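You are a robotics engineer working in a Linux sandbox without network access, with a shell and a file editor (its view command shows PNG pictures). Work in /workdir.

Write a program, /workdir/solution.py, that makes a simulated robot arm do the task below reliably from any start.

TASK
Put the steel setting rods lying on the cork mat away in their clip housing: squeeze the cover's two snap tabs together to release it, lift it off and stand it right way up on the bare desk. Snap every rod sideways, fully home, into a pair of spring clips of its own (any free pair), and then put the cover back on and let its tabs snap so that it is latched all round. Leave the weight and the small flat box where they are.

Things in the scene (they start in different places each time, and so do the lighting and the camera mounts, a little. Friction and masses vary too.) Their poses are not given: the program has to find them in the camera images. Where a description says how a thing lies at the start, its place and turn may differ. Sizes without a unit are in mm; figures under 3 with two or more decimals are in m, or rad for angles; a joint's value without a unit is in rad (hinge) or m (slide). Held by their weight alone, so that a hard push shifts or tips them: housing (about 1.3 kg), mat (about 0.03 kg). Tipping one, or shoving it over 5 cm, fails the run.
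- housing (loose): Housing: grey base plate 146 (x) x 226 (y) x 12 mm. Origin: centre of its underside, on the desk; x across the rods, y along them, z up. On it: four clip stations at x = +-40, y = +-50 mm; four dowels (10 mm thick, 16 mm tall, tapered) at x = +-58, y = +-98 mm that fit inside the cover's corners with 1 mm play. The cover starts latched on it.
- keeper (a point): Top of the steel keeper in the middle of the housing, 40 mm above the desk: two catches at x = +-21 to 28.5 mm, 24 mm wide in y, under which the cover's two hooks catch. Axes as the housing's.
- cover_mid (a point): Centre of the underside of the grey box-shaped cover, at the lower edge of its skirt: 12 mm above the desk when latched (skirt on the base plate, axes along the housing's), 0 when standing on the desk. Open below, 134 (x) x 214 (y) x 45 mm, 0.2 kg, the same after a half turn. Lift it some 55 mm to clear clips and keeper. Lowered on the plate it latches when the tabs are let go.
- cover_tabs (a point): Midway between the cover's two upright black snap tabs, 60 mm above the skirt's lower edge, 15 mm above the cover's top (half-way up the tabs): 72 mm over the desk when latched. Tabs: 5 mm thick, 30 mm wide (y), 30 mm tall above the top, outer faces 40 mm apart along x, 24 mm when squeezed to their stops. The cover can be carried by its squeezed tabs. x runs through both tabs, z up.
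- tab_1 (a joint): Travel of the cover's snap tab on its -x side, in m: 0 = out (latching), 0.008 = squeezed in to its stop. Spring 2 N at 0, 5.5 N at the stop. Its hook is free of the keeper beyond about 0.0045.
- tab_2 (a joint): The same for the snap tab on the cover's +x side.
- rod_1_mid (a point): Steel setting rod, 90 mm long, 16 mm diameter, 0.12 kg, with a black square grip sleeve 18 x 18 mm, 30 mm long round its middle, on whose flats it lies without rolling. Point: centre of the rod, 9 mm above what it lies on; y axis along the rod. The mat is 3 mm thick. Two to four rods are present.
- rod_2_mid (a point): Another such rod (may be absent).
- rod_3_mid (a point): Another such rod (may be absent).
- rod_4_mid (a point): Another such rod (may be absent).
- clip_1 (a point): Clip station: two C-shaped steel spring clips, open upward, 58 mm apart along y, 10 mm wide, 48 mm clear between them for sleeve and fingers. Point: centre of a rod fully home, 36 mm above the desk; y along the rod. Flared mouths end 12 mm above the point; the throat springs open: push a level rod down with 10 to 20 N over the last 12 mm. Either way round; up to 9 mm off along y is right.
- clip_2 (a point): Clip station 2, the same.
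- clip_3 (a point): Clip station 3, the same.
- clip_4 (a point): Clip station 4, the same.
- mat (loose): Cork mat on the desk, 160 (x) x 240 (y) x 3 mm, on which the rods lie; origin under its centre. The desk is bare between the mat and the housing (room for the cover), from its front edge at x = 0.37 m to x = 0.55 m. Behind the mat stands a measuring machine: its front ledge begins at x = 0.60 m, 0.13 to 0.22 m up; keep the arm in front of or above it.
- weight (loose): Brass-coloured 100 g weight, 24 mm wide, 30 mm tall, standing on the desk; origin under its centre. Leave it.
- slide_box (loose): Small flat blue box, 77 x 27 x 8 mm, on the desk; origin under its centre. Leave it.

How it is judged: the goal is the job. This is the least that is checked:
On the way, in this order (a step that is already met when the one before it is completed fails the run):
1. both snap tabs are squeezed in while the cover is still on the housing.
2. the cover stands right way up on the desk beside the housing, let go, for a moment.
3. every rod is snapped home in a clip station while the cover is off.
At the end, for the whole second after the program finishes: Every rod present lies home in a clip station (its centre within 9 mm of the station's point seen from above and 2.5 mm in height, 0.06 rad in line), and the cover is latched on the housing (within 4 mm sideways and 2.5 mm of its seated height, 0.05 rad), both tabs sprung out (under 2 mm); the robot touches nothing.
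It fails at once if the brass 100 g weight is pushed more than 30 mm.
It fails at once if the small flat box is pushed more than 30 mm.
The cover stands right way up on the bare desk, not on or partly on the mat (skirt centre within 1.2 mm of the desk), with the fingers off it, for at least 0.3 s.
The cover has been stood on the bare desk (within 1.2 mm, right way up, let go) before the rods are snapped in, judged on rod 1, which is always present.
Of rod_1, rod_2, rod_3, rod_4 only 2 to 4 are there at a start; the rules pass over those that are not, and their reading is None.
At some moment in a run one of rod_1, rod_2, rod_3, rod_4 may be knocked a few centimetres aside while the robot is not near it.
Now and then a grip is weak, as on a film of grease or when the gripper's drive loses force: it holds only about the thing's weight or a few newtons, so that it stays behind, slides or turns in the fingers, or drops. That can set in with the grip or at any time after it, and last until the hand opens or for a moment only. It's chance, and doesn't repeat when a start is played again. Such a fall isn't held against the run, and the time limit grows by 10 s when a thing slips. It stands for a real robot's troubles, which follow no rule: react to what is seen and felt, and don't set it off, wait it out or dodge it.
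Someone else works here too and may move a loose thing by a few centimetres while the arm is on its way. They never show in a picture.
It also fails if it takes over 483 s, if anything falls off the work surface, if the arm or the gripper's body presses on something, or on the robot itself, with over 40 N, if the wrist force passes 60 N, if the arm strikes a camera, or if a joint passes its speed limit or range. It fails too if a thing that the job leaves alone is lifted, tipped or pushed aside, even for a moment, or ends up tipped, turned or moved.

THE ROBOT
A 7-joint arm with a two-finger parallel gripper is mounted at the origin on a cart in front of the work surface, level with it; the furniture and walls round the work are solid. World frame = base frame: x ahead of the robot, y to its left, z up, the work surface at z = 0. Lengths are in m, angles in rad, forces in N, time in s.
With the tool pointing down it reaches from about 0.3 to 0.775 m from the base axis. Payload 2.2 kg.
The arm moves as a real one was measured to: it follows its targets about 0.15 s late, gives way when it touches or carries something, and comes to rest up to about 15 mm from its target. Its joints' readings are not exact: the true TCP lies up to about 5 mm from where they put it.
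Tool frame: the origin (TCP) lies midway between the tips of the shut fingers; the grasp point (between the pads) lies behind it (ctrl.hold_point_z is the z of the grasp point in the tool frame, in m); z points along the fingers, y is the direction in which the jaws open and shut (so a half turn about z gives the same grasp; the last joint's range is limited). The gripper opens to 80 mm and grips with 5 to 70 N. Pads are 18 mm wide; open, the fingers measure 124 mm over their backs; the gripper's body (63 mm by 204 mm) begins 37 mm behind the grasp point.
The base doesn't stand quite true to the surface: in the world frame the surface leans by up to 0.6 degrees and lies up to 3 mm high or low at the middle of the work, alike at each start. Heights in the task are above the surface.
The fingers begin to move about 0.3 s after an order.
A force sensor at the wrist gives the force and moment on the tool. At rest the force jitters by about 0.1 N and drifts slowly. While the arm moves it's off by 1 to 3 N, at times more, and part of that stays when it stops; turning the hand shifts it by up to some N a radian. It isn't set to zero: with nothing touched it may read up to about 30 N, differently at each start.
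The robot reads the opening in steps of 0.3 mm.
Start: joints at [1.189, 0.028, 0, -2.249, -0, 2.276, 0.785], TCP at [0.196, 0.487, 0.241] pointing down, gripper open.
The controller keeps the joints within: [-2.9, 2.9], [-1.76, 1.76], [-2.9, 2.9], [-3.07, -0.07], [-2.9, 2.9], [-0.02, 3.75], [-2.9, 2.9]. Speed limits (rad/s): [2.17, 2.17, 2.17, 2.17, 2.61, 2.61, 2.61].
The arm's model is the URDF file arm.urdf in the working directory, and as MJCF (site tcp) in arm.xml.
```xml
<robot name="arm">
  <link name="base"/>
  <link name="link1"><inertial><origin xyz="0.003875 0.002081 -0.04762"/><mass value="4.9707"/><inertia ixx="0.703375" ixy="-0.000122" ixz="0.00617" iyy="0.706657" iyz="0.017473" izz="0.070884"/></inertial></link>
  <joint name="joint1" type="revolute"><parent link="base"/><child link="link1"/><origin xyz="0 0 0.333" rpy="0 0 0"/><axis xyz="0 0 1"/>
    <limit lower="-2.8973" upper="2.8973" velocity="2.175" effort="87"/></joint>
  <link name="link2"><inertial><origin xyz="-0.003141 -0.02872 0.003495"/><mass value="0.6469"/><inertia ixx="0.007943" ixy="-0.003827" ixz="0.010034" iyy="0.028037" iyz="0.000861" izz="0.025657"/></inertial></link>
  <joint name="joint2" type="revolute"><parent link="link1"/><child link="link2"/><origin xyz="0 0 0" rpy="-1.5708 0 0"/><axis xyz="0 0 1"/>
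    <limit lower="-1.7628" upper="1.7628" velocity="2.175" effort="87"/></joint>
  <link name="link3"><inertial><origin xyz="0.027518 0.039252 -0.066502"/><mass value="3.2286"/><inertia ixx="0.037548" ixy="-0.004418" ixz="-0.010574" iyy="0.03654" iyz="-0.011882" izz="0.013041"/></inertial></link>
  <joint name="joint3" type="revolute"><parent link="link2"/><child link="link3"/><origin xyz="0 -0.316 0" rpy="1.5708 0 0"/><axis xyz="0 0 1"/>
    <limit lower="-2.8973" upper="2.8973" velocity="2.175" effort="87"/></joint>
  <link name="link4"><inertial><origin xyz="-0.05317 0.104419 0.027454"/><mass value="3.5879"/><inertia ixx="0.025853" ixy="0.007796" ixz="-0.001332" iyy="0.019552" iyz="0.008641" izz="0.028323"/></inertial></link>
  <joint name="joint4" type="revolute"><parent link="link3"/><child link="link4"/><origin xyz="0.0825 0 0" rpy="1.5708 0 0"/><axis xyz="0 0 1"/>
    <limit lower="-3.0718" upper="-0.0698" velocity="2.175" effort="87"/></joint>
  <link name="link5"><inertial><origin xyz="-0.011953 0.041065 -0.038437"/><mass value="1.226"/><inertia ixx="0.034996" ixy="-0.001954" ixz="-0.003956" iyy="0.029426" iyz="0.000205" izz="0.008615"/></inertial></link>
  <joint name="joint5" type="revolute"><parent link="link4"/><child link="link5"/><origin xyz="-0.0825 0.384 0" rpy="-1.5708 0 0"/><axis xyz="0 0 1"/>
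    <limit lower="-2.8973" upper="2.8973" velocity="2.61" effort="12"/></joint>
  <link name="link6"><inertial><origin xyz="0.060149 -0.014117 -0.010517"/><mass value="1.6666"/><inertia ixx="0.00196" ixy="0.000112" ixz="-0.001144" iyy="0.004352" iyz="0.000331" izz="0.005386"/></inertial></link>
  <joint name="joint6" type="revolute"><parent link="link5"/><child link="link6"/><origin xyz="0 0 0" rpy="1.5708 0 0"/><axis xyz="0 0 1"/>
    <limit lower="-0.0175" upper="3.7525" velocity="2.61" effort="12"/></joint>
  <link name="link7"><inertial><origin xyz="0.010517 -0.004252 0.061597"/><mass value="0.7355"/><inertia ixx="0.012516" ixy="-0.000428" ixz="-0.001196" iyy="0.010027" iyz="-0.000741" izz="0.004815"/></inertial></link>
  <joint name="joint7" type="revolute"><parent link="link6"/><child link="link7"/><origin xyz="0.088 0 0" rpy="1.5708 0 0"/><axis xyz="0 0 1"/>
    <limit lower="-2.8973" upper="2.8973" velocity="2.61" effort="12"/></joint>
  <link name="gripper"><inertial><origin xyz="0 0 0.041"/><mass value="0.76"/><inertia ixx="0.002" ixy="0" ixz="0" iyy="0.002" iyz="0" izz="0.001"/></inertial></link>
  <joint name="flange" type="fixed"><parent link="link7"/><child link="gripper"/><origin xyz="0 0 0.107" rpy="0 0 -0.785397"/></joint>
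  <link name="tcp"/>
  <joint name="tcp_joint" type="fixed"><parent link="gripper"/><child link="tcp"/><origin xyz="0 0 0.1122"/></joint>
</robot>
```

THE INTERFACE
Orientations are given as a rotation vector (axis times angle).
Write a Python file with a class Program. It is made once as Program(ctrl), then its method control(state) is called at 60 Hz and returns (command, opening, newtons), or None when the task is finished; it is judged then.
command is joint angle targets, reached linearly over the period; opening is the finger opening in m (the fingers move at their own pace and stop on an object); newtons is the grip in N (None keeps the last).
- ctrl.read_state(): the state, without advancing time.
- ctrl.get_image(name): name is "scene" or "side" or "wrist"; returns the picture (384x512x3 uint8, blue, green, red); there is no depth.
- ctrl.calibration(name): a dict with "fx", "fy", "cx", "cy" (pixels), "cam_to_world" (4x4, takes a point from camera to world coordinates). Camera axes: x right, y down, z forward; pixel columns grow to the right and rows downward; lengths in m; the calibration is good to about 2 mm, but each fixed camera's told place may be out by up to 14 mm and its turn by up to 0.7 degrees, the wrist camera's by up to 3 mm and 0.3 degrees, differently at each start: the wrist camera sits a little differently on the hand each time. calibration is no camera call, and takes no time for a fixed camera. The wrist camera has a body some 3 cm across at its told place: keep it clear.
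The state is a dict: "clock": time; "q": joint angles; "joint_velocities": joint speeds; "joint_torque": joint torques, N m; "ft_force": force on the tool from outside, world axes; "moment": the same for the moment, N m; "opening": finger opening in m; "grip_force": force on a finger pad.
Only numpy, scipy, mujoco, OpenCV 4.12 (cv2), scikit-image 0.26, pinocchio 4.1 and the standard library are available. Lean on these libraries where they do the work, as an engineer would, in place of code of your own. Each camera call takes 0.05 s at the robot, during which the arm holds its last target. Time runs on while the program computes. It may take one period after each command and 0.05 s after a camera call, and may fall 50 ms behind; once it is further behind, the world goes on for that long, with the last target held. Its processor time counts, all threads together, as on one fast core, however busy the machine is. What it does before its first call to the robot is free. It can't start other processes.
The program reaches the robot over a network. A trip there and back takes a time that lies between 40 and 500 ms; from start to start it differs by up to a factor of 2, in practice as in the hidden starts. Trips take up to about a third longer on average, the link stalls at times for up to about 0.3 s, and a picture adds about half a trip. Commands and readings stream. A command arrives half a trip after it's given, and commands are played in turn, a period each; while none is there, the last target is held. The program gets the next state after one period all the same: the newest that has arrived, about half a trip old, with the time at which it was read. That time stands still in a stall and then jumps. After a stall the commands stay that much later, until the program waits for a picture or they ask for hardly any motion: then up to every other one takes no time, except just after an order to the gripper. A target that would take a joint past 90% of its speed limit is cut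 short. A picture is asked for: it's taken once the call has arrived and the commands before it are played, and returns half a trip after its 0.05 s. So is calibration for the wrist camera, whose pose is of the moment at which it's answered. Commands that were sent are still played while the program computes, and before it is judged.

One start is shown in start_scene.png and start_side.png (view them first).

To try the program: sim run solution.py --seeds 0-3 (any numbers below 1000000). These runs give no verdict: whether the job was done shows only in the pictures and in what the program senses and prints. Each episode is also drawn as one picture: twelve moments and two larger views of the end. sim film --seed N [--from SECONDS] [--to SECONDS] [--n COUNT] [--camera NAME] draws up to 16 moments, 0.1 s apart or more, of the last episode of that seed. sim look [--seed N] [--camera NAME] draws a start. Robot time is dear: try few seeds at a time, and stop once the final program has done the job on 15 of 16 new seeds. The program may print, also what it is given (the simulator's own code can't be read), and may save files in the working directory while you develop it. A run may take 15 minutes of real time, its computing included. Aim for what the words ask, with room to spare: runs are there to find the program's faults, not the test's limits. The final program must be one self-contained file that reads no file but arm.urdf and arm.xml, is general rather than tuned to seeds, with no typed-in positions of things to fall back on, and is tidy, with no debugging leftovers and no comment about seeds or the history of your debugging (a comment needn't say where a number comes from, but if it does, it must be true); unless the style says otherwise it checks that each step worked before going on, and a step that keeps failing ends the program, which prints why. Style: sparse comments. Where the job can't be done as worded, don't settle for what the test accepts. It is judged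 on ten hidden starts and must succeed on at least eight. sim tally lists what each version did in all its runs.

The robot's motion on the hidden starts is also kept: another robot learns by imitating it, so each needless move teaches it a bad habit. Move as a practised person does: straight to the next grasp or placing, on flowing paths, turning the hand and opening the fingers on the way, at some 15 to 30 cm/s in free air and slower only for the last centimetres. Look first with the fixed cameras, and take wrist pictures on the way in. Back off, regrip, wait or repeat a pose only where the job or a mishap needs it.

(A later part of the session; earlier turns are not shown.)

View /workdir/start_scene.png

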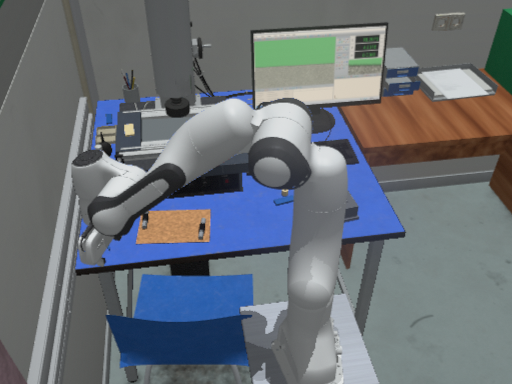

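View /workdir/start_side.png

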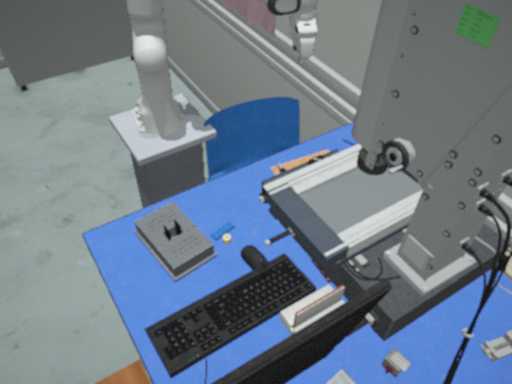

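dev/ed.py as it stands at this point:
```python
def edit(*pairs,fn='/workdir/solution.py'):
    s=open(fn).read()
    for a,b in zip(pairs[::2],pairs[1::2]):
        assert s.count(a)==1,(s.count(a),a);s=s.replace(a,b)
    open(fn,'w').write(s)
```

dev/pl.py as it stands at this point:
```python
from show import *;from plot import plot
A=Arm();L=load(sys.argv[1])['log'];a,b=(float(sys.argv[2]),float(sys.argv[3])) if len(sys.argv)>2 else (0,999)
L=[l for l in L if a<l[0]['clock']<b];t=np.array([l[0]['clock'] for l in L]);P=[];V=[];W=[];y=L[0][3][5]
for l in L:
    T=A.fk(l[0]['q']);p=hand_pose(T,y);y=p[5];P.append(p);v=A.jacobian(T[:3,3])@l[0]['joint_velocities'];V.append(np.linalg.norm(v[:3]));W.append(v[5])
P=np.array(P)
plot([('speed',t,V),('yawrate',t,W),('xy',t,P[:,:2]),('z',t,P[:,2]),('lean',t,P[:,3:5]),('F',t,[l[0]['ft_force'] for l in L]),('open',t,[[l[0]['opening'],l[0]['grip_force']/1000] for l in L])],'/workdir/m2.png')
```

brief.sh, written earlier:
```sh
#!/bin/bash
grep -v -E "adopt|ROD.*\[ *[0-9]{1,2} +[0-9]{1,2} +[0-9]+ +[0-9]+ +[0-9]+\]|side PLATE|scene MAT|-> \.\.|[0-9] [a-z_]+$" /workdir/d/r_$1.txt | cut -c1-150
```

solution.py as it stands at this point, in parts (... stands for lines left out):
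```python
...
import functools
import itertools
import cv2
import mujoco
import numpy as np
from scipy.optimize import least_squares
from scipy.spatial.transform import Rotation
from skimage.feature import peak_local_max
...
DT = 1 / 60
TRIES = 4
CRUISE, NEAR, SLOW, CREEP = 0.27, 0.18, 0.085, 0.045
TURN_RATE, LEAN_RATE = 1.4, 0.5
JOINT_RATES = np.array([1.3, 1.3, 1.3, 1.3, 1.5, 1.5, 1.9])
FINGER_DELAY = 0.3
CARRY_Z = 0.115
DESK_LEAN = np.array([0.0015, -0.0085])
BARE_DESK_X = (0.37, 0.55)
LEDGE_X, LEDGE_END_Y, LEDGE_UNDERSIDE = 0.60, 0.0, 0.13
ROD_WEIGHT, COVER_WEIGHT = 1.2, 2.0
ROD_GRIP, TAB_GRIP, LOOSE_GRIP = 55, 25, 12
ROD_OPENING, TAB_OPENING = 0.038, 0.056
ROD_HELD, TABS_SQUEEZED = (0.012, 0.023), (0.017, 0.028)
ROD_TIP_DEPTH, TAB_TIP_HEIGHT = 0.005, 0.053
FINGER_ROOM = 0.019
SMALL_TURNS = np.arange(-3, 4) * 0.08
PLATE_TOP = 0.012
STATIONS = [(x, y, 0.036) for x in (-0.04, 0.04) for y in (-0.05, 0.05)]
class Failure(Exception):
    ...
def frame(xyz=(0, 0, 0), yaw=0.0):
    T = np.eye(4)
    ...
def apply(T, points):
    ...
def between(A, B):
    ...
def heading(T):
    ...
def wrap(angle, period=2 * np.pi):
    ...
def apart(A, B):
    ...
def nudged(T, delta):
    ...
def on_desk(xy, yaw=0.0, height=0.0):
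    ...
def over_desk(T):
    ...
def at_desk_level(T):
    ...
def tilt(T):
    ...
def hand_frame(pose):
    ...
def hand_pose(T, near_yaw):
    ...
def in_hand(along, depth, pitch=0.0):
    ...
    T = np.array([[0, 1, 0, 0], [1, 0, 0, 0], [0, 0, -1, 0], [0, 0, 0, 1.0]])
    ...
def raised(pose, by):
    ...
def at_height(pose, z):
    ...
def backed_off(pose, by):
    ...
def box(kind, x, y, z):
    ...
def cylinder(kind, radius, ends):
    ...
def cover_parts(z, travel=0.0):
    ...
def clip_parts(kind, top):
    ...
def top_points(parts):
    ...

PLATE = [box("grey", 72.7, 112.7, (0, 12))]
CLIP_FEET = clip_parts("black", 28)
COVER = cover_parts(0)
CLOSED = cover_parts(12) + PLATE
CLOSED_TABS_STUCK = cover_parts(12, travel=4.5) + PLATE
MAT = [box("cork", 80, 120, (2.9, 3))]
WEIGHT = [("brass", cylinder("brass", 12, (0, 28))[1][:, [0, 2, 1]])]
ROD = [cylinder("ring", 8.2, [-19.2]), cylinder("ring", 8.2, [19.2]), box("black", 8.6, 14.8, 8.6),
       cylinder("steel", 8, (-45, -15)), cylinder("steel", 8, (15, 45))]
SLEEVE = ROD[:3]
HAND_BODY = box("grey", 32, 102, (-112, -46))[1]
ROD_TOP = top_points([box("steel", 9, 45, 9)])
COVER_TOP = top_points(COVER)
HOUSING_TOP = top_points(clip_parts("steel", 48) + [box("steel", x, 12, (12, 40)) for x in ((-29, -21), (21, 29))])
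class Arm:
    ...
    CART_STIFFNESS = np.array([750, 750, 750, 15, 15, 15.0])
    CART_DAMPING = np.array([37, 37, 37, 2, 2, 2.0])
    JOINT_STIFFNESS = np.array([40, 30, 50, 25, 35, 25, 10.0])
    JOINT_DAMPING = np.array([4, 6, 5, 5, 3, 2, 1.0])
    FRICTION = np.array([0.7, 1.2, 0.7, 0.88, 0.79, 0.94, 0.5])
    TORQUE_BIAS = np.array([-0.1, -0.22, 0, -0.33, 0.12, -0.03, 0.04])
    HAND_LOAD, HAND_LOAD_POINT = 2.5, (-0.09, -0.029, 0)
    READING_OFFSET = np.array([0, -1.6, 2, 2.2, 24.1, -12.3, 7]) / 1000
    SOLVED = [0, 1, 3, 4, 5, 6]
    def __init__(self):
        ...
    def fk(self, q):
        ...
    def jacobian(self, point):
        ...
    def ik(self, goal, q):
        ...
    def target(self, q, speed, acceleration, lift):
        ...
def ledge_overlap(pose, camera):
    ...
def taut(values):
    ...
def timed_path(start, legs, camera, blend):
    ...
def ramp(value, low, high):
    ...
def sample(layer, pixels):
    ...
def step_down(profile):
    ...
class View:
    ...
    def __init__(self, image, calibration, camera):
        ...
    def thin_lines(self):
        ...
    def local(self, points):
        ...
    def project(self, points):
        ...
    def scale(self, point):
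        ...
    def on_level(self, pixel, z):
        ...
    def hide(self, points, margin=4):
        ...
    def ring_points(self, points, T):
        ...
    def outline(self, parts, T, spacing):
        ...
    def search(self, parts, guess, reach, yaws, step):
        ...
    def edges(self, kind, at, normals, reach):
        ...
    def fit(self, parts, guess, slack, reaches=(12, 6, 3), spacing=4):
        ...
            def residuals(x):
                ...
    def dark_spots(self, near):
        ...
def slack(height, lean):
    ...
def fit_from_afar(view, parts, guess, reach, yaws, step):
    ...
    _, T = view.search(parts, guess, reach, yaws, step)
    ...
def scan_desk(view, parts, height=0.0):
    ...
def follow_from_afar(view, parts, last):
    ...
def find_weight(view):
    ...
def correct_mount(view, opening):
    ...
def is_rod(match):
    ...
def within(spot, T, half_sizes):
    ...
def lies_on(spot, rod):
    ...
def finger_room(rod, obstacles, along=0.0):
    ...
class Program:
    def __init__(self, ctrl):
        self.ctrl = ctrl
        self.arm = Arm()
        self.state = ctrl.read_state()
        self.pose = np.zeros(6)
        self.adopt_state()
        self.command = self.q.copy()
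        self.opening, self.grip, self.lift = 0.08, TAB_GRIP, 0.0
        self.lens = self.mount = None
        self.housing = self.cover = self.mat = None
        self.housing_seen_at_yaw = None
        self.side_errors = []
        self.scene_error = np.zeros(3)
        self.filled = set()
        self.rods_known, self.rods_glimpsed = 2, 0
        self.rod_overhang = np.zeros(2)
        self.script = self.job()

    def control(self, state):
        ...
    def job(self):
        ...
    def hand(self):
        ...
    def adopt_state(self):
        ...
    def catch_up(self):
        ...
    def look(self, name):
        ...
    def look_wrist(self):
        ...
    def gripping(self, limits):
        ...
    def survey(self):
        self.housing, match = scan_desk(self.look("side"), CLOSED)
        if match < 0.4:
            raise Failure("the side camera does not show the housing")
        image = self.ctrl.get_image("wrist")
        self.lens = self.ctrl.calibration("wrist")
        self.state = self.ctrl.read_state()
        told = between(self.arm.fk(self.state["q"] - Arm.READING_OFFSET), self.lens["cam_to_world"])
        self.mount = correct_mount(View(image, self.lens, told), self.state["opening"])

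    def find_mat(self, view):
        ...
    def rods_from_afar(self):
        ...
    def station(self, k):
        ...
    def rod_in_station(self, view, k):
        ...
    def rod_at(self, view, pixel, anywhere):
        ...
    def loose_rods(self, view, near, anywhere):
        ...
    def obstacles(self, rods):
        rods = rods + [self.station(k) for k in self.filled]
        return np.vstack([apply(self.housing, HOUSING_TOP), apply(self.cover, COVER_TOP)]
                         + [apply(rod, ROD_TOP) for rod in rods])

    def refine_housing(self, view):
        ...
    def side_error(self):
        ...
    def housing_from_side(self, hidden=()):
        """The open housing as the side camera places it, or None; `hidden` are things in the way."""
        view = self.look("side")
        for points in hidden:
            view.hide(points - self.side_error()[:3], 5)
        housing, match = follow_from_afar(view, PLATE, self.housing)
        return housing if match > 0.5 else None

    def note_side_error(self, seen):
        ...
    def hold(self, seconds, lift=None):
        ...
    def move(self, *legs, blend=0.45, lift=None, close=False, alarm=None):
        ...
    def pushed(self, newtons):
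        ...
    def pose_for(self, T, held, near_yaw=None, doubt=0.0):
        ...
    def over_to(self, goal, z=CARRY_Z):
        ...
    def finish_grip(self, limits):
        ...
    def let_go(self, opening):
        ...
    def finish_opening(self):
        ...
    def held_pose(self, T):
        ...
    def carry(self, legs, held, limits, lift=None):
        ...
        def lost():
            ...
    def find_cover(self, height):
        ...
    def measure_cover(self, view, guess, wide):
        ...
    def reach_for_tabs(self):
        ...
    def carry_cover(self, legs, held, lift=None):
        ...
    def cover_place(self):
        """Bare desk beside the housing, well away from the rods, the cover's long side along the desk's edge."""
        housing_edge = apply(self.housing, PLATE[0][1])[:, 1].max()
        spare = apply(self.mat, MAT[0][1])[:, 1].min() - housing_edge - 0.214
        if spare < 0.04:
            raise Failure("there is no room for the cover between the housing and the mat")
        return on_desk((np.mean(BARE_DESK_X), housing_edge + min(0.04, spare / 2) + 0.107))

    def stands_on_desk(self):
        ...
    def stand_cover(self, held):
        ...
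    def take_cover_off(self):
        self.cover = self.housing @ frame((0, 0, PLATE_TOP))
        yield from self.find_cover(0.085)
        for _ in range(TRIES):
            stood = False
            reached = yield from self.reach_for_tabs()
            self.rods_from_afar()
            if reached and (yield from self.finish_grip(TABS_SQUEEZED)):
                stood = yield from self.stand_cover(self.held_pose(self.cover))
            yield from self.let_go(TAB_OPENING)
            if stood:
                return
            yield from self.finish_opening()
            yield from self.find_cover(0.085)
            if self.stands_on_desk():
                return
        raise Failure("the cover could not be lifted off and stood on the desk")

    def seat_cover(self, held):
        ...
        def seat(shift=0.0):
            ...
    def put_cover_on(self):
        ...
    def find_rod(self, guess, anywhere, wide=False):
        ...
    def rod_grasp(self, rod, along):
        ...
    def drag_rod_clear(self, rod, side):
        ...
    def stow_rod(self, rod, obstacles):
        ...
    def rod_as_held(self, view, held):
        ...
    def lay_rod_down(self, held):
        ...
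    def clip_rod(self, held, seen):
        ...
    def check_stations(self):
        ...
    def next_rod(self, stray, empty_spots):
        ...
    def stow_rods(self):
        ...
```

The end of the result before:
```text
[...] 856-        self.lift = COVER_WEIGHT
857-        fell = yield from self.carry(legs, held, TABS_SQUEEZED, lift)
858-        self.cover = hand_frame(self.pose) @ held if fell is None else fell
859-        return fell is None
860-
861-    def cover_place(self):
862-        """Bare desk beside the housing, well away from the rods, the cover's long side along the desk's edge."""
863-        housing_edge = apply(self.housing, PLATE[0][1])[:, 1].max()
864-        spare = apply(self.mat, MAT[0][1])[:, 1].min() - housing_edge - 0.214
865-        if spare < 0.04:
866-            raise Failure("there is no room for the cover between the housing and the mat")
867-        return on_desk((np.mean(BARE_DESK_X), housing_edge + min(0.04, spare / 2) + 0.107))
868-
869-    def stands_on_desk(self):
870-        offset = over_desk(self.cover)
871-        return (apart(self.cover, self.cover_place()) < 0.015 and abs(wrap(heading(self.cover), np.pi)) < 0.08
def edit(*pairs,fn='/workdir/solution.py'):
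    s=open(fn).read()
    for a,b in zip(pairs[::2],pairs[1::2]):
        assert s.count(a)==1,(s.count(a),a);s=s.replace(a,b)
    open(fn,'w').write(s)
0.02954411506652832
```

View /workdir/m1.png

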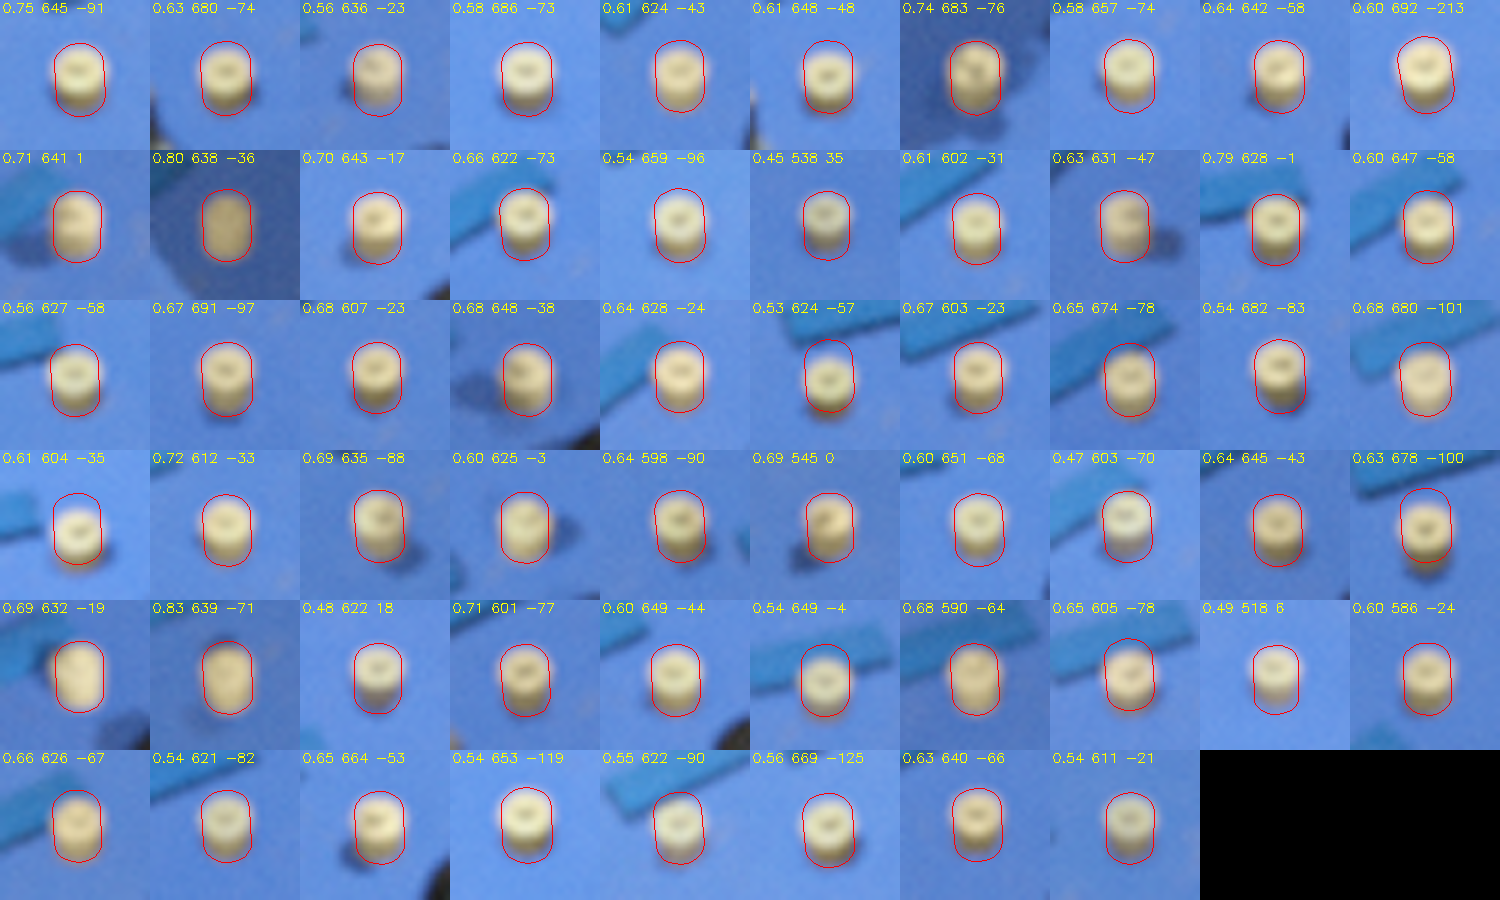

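```bash
cd /workdir && cat > dev/e.py <<'E'
from ed import edit
edit('12, (0, 28))','12, (0, 24))')
edit('''        """Bare desk beside the housing, well away from the rods, the cover's long side along the desk's edge."""
        housing_edge = apply(self.housing, PLATE[0][1])[:, 1].max()
        spare = apply(self.mat, MAT[0][1])[:, 1].min() - housing_edge - 0.214
        if spare < 0.04:
            raise Failure("there is no room for the cover between the housing and the mat")
        return on_desk((np.mean(BARE_DESK_X), housing_edge + min(0.04, spare / 2) + 0.107))
''','''        """Bare desk beside the housing, away from the rods and the weight, the long side along the desk's edge."""
        half = COVER[0][1].max(axis=0)[:2]
        first = apply(self.housing, PLATE[0][1])[:, 1].max() + half[1] + 0.02
        last = apply(self.mat, MAT[0][1])[:, 1].min() - half[1] - 0.02
        best = np.array([np.mean(BARE_DESK_X), first + 0.02])
        places = np.array([(best[0] - back, y) for back in np.arange(12) * 0.005 for y in np.arange(first, last, 0.005)])
        if self.weight is not None:
            places = [xy for xy in places if np.linalg.norm(np.maximum(abs(self.weight[:2, 3] - xy) - half, 0)) > 0.03]
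        if not len(places):
            raise Failure("there is no room for the cover between the housing and the mat")
        return on_desk(min(places, key=lambda xy: abs(xy - best) @ (3, 1)))
'''.replace('np.array([(best[0] - back, y) for back in np.arange(12) * 0.005 for y in np.arange(first, last, 0.005)])','[(best[0] - back, y) for back in np.arange(12) * 0.005 for y in np.arange(first, last, 0.005)]').replace('if not len(places)','if not places'))
edit('self.housing = self.cover = self.mat = None','self.housing = self.cover = self.mat = self.weight = None')
edit('''        self.housing, match = scan_desk(self.look("side"), CLOSED)
        if match < 0.4:
            raise Failure("the side camera does not show the housing")
''','''        view = self.look("side")
        self.housing, match = scan_desk(view, CLOSED)
        if match < 0.4:
            raise Failure("the side camera does not show the housing")
        self.weight = find_weight(view)
''')
edit('''        self.cover = self.housing @ frame((0, 0, PLATE_TOP))
        yield from self.find_cover(0.085)
''','''        from_side = self.housing
        self.cover = self.housing @ frame((0, 0, PLATE_TOP))
        yield from self.find_cover(0.085)
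        if self.weight is not None and apart(from_side, self.housing) < 0.035:
            self.weight[:2, 3] += self.housing[:2, 3] - from_side[:2, 3]
''')
edit('''        return np.vstack([apply(self.housing, HOUSING_TOP), apply(self.cover, COVER_TOP)]
                         + [apply(rod, ROD_TOP) for rod in rods])
''','''        things = [(self.housing, HOUSING_TOP), (self.cover, COVER_TOP), (self.weight, WEIGHT[0][1])]
        things += [(rod, ROD_TOP) for rod in rods]
        return np.vstack([apply(T, points) for T, points in things if T is not None])
''')
E
PYTHONPATH=dev python3 dev/e.py; sed -i 's/id(MAT):.MAT.,/&id(WEIGHT):"WEIGHT",/' dev/run.py; awk 'length>120' solution.py; sim run dev/run.py --seeds 9,115,135 || (sim run dev/run.py --seeds 9; sim run dev/run.py --seeds 115;sim run dev/run.py --seeds 135)
```

```text
seed 9: ran (82.19 s, 2.62 s of it while the program computed)
  peaks (forces smoothed over 0.04 s; joint_speed as a share of its limit): {'wrist_N': 18.94, 'joint_speed': 0.45}; upsets: ['rod_4 knocked at 43.2 s']
  printed:
    /workdir/d/r_9508758
    Done: 2 rods clipped in, cover latched.
seed 115: ran (62.79 s, 1.93 s of it while the program computed)
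  peaks (forces smoothed over 0.04 s; joint_speed as a share of its limit): {'wrist_N': 30.87, 'joint_speed': 0.46}; upsets: ['rod_1 knocked at 38.3 s']
  printed:
    /workdir/d/r_420582
    Done: 2 rods clipped in, cover latched.
seed 135: ran (60.7 s, 1.83 s of it while the program computed)
  peaks (forces smoothed over 0.04 s; joint_speed as a share of its limit): {'wrist_N': 19.09, 'joint_speed': 0.43}; upsets: ['rod_3 knocked at 49.9 s']
  printed:
    /workdir/d/r_9506219
    Done: 3 rods clipped in, cover latched.
seed 9 drawn, picture: /workdir/pics/film_25_9.png
seed 115 drawn, picture: /workdir/pics/film_25_115.png
seed 135 drawn, picture: /workdir/pics/film_25_135.png
3 run
```

```bash
cd /workdir && sim tally | tail -2; cat dev/brief.sh; for i in 9508758 420582 9506219; do echo == $i; grep -E "WEIGHT|fit . side CLOSED|fit . wrist CLOSED" d/r_$i.txt; grep -v -E "   fit|adopt|next_rod|carry_cover|reach_for" d/r_$i.txt | cut -c1-130; done; python3 dev/pl.py 420582
```

View /workdir/pics/film_25_9.png

View /workdir/m2.png

```text
version 8, dev/run.py: 3 runs, on seeds 9,115,135; peak wrist force 31 N, highest fall 0 mm, largest shift of a thing to be left alone 0 mm
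The program as it stands hasn't run.
#!/bin/bash
grep -v -E "adopt|ROD.*\[ *[0-9]{1,2} +[0-9]{1,2} +[0-9]+ +[0-9]+ +[0-9]+\]|side PLATE|scene MAT|-> \.\.|[0-9] [a-z_]+$" /workdir/d/r_$1.txt | cut -c1-150
== 9508758
  0.39    fit 0 side CLOSED [ 564.1 -246.4    0.1] [-8.5 -1.2] 1.737 [100  36  45  96]
  0.39    fit 0 side WEIGHT [513.2   9.5   0.1] [-8.5 -1.5] -0.0 [100]
  5.58    fit 2 wrist CLOSED [ 568.6 -251.1    0.3] [-9.6  0.1] 1.735 [100  79  70   0]
  1.43 take_cover_off
  1.43 find_cover
  5.58 find_cover -> True
  7.47 scene rods [(539, 438), (513, 307)]
  7.58 stand_cover
 10.67    sync err [ 0.6 -1.1  1.  -0.9 -2.7  4.2] F [-3.7 -0.4  0.1] o 0.0215
 10.67 stand_cover -> True
 10.93 take_cover_off -> None
 10.93 stow_rods
 11.50 scene rods [(539, 438), (513, 307)]
 11.63 find_rod
 14.30 find_rod -> ..
 14.30 stow_rod
 16.22 clip_rod
 21.73    sync err [-1.3  0.3 -0.7  1.   2.2  1.3] F [-7.1 -3.8 10.5] o 0.0177
 21.73 clip_rod -> None
 21.73 stow_rod -> None
 22.56 scene rods [(533, 429)]
 22.56 find_rod
 26.62 find_rod -> ..
 26.62 stow_rod
 28.48 clip_rod
 34.27    sync err [-1.3  0.3 -1.   1.7  1.9  0.3] F [-7.2 -4.3 10.1] o 0.0177
 34.27 clip_rod -> None
 34.27 stow_rod -> None
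 35.08 scene rods []
 35.08 check_stations
 37.04 check_stations -> None
 37.04 stow_rods -> None
 37.04 put_cover_on
 37.04 find_cover
 39.32 find_cover -> False
 41.48 stand_cover
 43.73    sync err [ 1.2 -0.4  2.1  0.  -4.1  0.5] F [-3.6 -0.7  0.7] o 0.0212
 43.73 stand_cover -> True
 44.72 stow_rods
 45.31 scene rods []
 45.31 check_stations
 47.79 check_stations -> None
 47.79 stow_rods -> None
 47.79 find_cover
 50.10 find_cover -> False
 52.22 stand_cover
 54.45    sync err [ 1.  -0.3  1.7  0.1 -3.8  0.8] F [-3.7 -0.6  0.5] o 0.0212
 54.45 stand_cover -> True
 55.42 stow_rods
 56.01 scene rods []
 56.01 check_stations
 58.48 check_stations -> None
 58.48 stow_rods -> None
 58.48 find_cover
 60.89 find_cover -> False
 63.08 stand_cover
 65.34    sync err [ 1.1 -0.2  2.   0.1 -3.9  0.9] F [-3.8 -0.7  0.6] o 0.0212
 65.34 stand_cover -> True
 66.31 stow_rods
 66.88 scene rods []
 66.88 check_stations
 69.35 check_stations -> None
 69.35 stow_rods -> None
 69.35 find_cover
 71.65 find_cover -> False
 73.76 seat_cover
 78.03    sync err [-0.3 -0.7  0.6  1.  -1.2 -0.1] F [-5.4 -3.2  0.8] o 0.0212
 78.03 seat_cover -> True
 79.01 find_cover
 80.48 find_cover -> True
 80.48 put_cover_on -> None
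mount [ 69.2 -15.  -90.5]
== 420582
  0.35    fit 0 side CLOSED [ 595.3 -243.6    0.1] [-8.5 -1.4] 1.752 [98 36 36 95]
  0.35    fit 0 side WEIGHT [523.2 -14.1   0.1] [-8.5 -1.5] -0.0 [96]
  5.39    fit 2 wrist CLOSED [ 583.9 -236.1    0.2] [-9. -4.] 1.759 [100  90  90   0]
  1.27 take_cover_off
  1.27 find_cover
  5.39 find_cover -> True
  7.22 scene rods [(583, 402), (496, 215)]
  7.37 stand_cover
 10.43    sync err [ 0.5 -0.9  0.9  0.5 -2.   2.2] F [-1.6  4.1  2.9] o 0.0215
 10.43 stand_cover -> True
 10.69 take_cover_off -> None
 10.69 stow_rods
 11.20 scene rods [(570, 402), (496, 215)]
 11.34 find_rod
 13.80 find_rod -> ..
 13.80 stow_rod
 15.58 clip_rod
 16.95    sync err [ 0.6 -0.6  1.5 -0.1 -1.7 -8.5] F [0.8 1.6 0.6] o 0.0005
 16.95 clip_rod -> [479.1 229.7  19.9]
 16.95 stow_rod -> [479.1 229.7  19.9]
 17.90 find_rod
 19.23 find_rod -> ..
 19.23 stow_rod
 21.11 clip_rod
 26.37    sync err [-0.2 -0.3  4.9 -1.2 -2.   1.3] F [-3.   6.8 19.5] o 0.0174
 27.07    sync err [-0.4 -0.2  4.7 -1.  -1.6  1.3] F [-2.3  6.4 24.9] o 0.0174
 27.79    sync err [-0.5 -0.2  4.5 -0.8 -1.2  1.3] F [-2.4  6.5 30.8] o 0.0174
 27.79 clip_rod -> [ 527.2 -206.4   35.8]
 27.79 stow_rod -> [ 527.2 -206.4   35.8]
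 28.56 find_rod
 30.01 find_rod -> ..
 30.01 stow_rod
 32.48 clip_rod
 35.80    sync err [-1.3  0.  -1.   1.6  1.5 -0.5] F [-2.3  6.4 13.8] o 0.0177
 35.80 clip_rod -> None
 35.80 stow_rod -> None
 36.54 scene rods [(561, 416)]
 36.63 find_rod
 40.35 find_rod -> ..
 40.35 stow_rod
 42.11 clip_rod
 47.82    sync err [-1.2  0.1 -1.2  1.7  1.7  1.8] F [-1.7  6.4 13.3] o 0.0177
 47.82 clip_rod -> None
 47.82 stow_rod -> None
 48.57 scene rods []
 48.58 check_stations
 50.26 check_stations -> None
 50.26 stow_rods -> None
 50.26 put_cover_on
 50.26 find_cover
 52.50 find_cover -> False
 54.55 seat_cover
 58.76    sync err [-0.1 -0.2  0.3  1.  -0.7 -0.7] F [-0.3  7.   4.6] o 0.0215
 58.76 seat_cover -> True
 59.70 find_cover
 61.10 find_cover -> True
 61.10 put_cover_on -> None
mount [ 68.2 -13.8 -94.3]
== 9506219
  0.33    fit 0 side CLOSED [ 563.  -226.6    0.1] [-8.3 -2.3] 1.858 [98 90 90 98]
  0.33    fit 0 side WEIGHT [519.8   1.4   0.1] [-8.5 -1.5] -0.0 [100]
  5.16    fit 2 wrist CLOSED [ 562.8 -242.     0.1] [-8.  -0.7] 1.862 [100  80  96   0]
  1.20 take_cover_off
  1.20 find_cover
  5.16 find_cover -> True
  6.95 scene rods [(556, 331), (495, 395)]
  7.09 stand_cover
 10.10    sync err [ 0.6 -0.9  0.9 -0.3 -2.3  3.3] F [-8.  -2.3 -2. ] o 0.0215
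 10.10 stand_cover -> True
 10.33 take_cover_off -> None
 10.33 stow_rods
 10.80 scene rods [(556, 331), (495, 395)]
 10.98 find_rod
 13.76 find_rod -> ..
 13.76 stow_rod
 15.63 clip_rod
 21.05    sync err [-1.3 -0.1 -0.8  1.   1.8 -2. ] F [-6.1 -0.2  8.1] o 0.0177
 21.05 clip_rod -> None
 21.05 stow_rod -> None
 21.74 scene rods [(548, 313)]
 21.81 find_rod
 25.25 find_rod -> ..
 25.25 stow_rod
 27.04 clip_rod
 32.48    sync err [-0.7 -0.8 -1.1  0.4  0.1 -0.8] F [-5.4 -1.3  7.4] o 0.0177
 32.48 clip_rod -> None
 32.48 stow_rod -> None
 33.18 scene rods []
 33.26 find_rod
 36.69 find_rod -> ..
 36.69 find_rod
 38.44 find_rod -> ..
 38.44 stow_rod
 40.21 clip_rod
 46.12    sync err [-0.6 -0.   1.9  0.7  0.2  1.7] F [-6.8  0.4 11.1] o 0.0177
 46.12 clip_rod -> None
 46.12 stow_rod -> None
 46.83 scene rods []
 46.87 check_stations
 48.50 check_stations -> None
 48.50 stow_rods -> None
 48.50 put_cover_on
 48.50 find_cover
 50.70 find_cover -> False
 52.75 seat_cover
 56.84    sync err [-0.  -0.1 -0.   1.6 -1.2 -0.9] F [-4.2  0.3 -1.5] o 0.0215
 56.84 seat_cover -> True
 57.74 find_cover
 59.10 find_cover -> True
 59.10 put_cover_on -> None
mount [ 69.8 -13.  -93.9]
```

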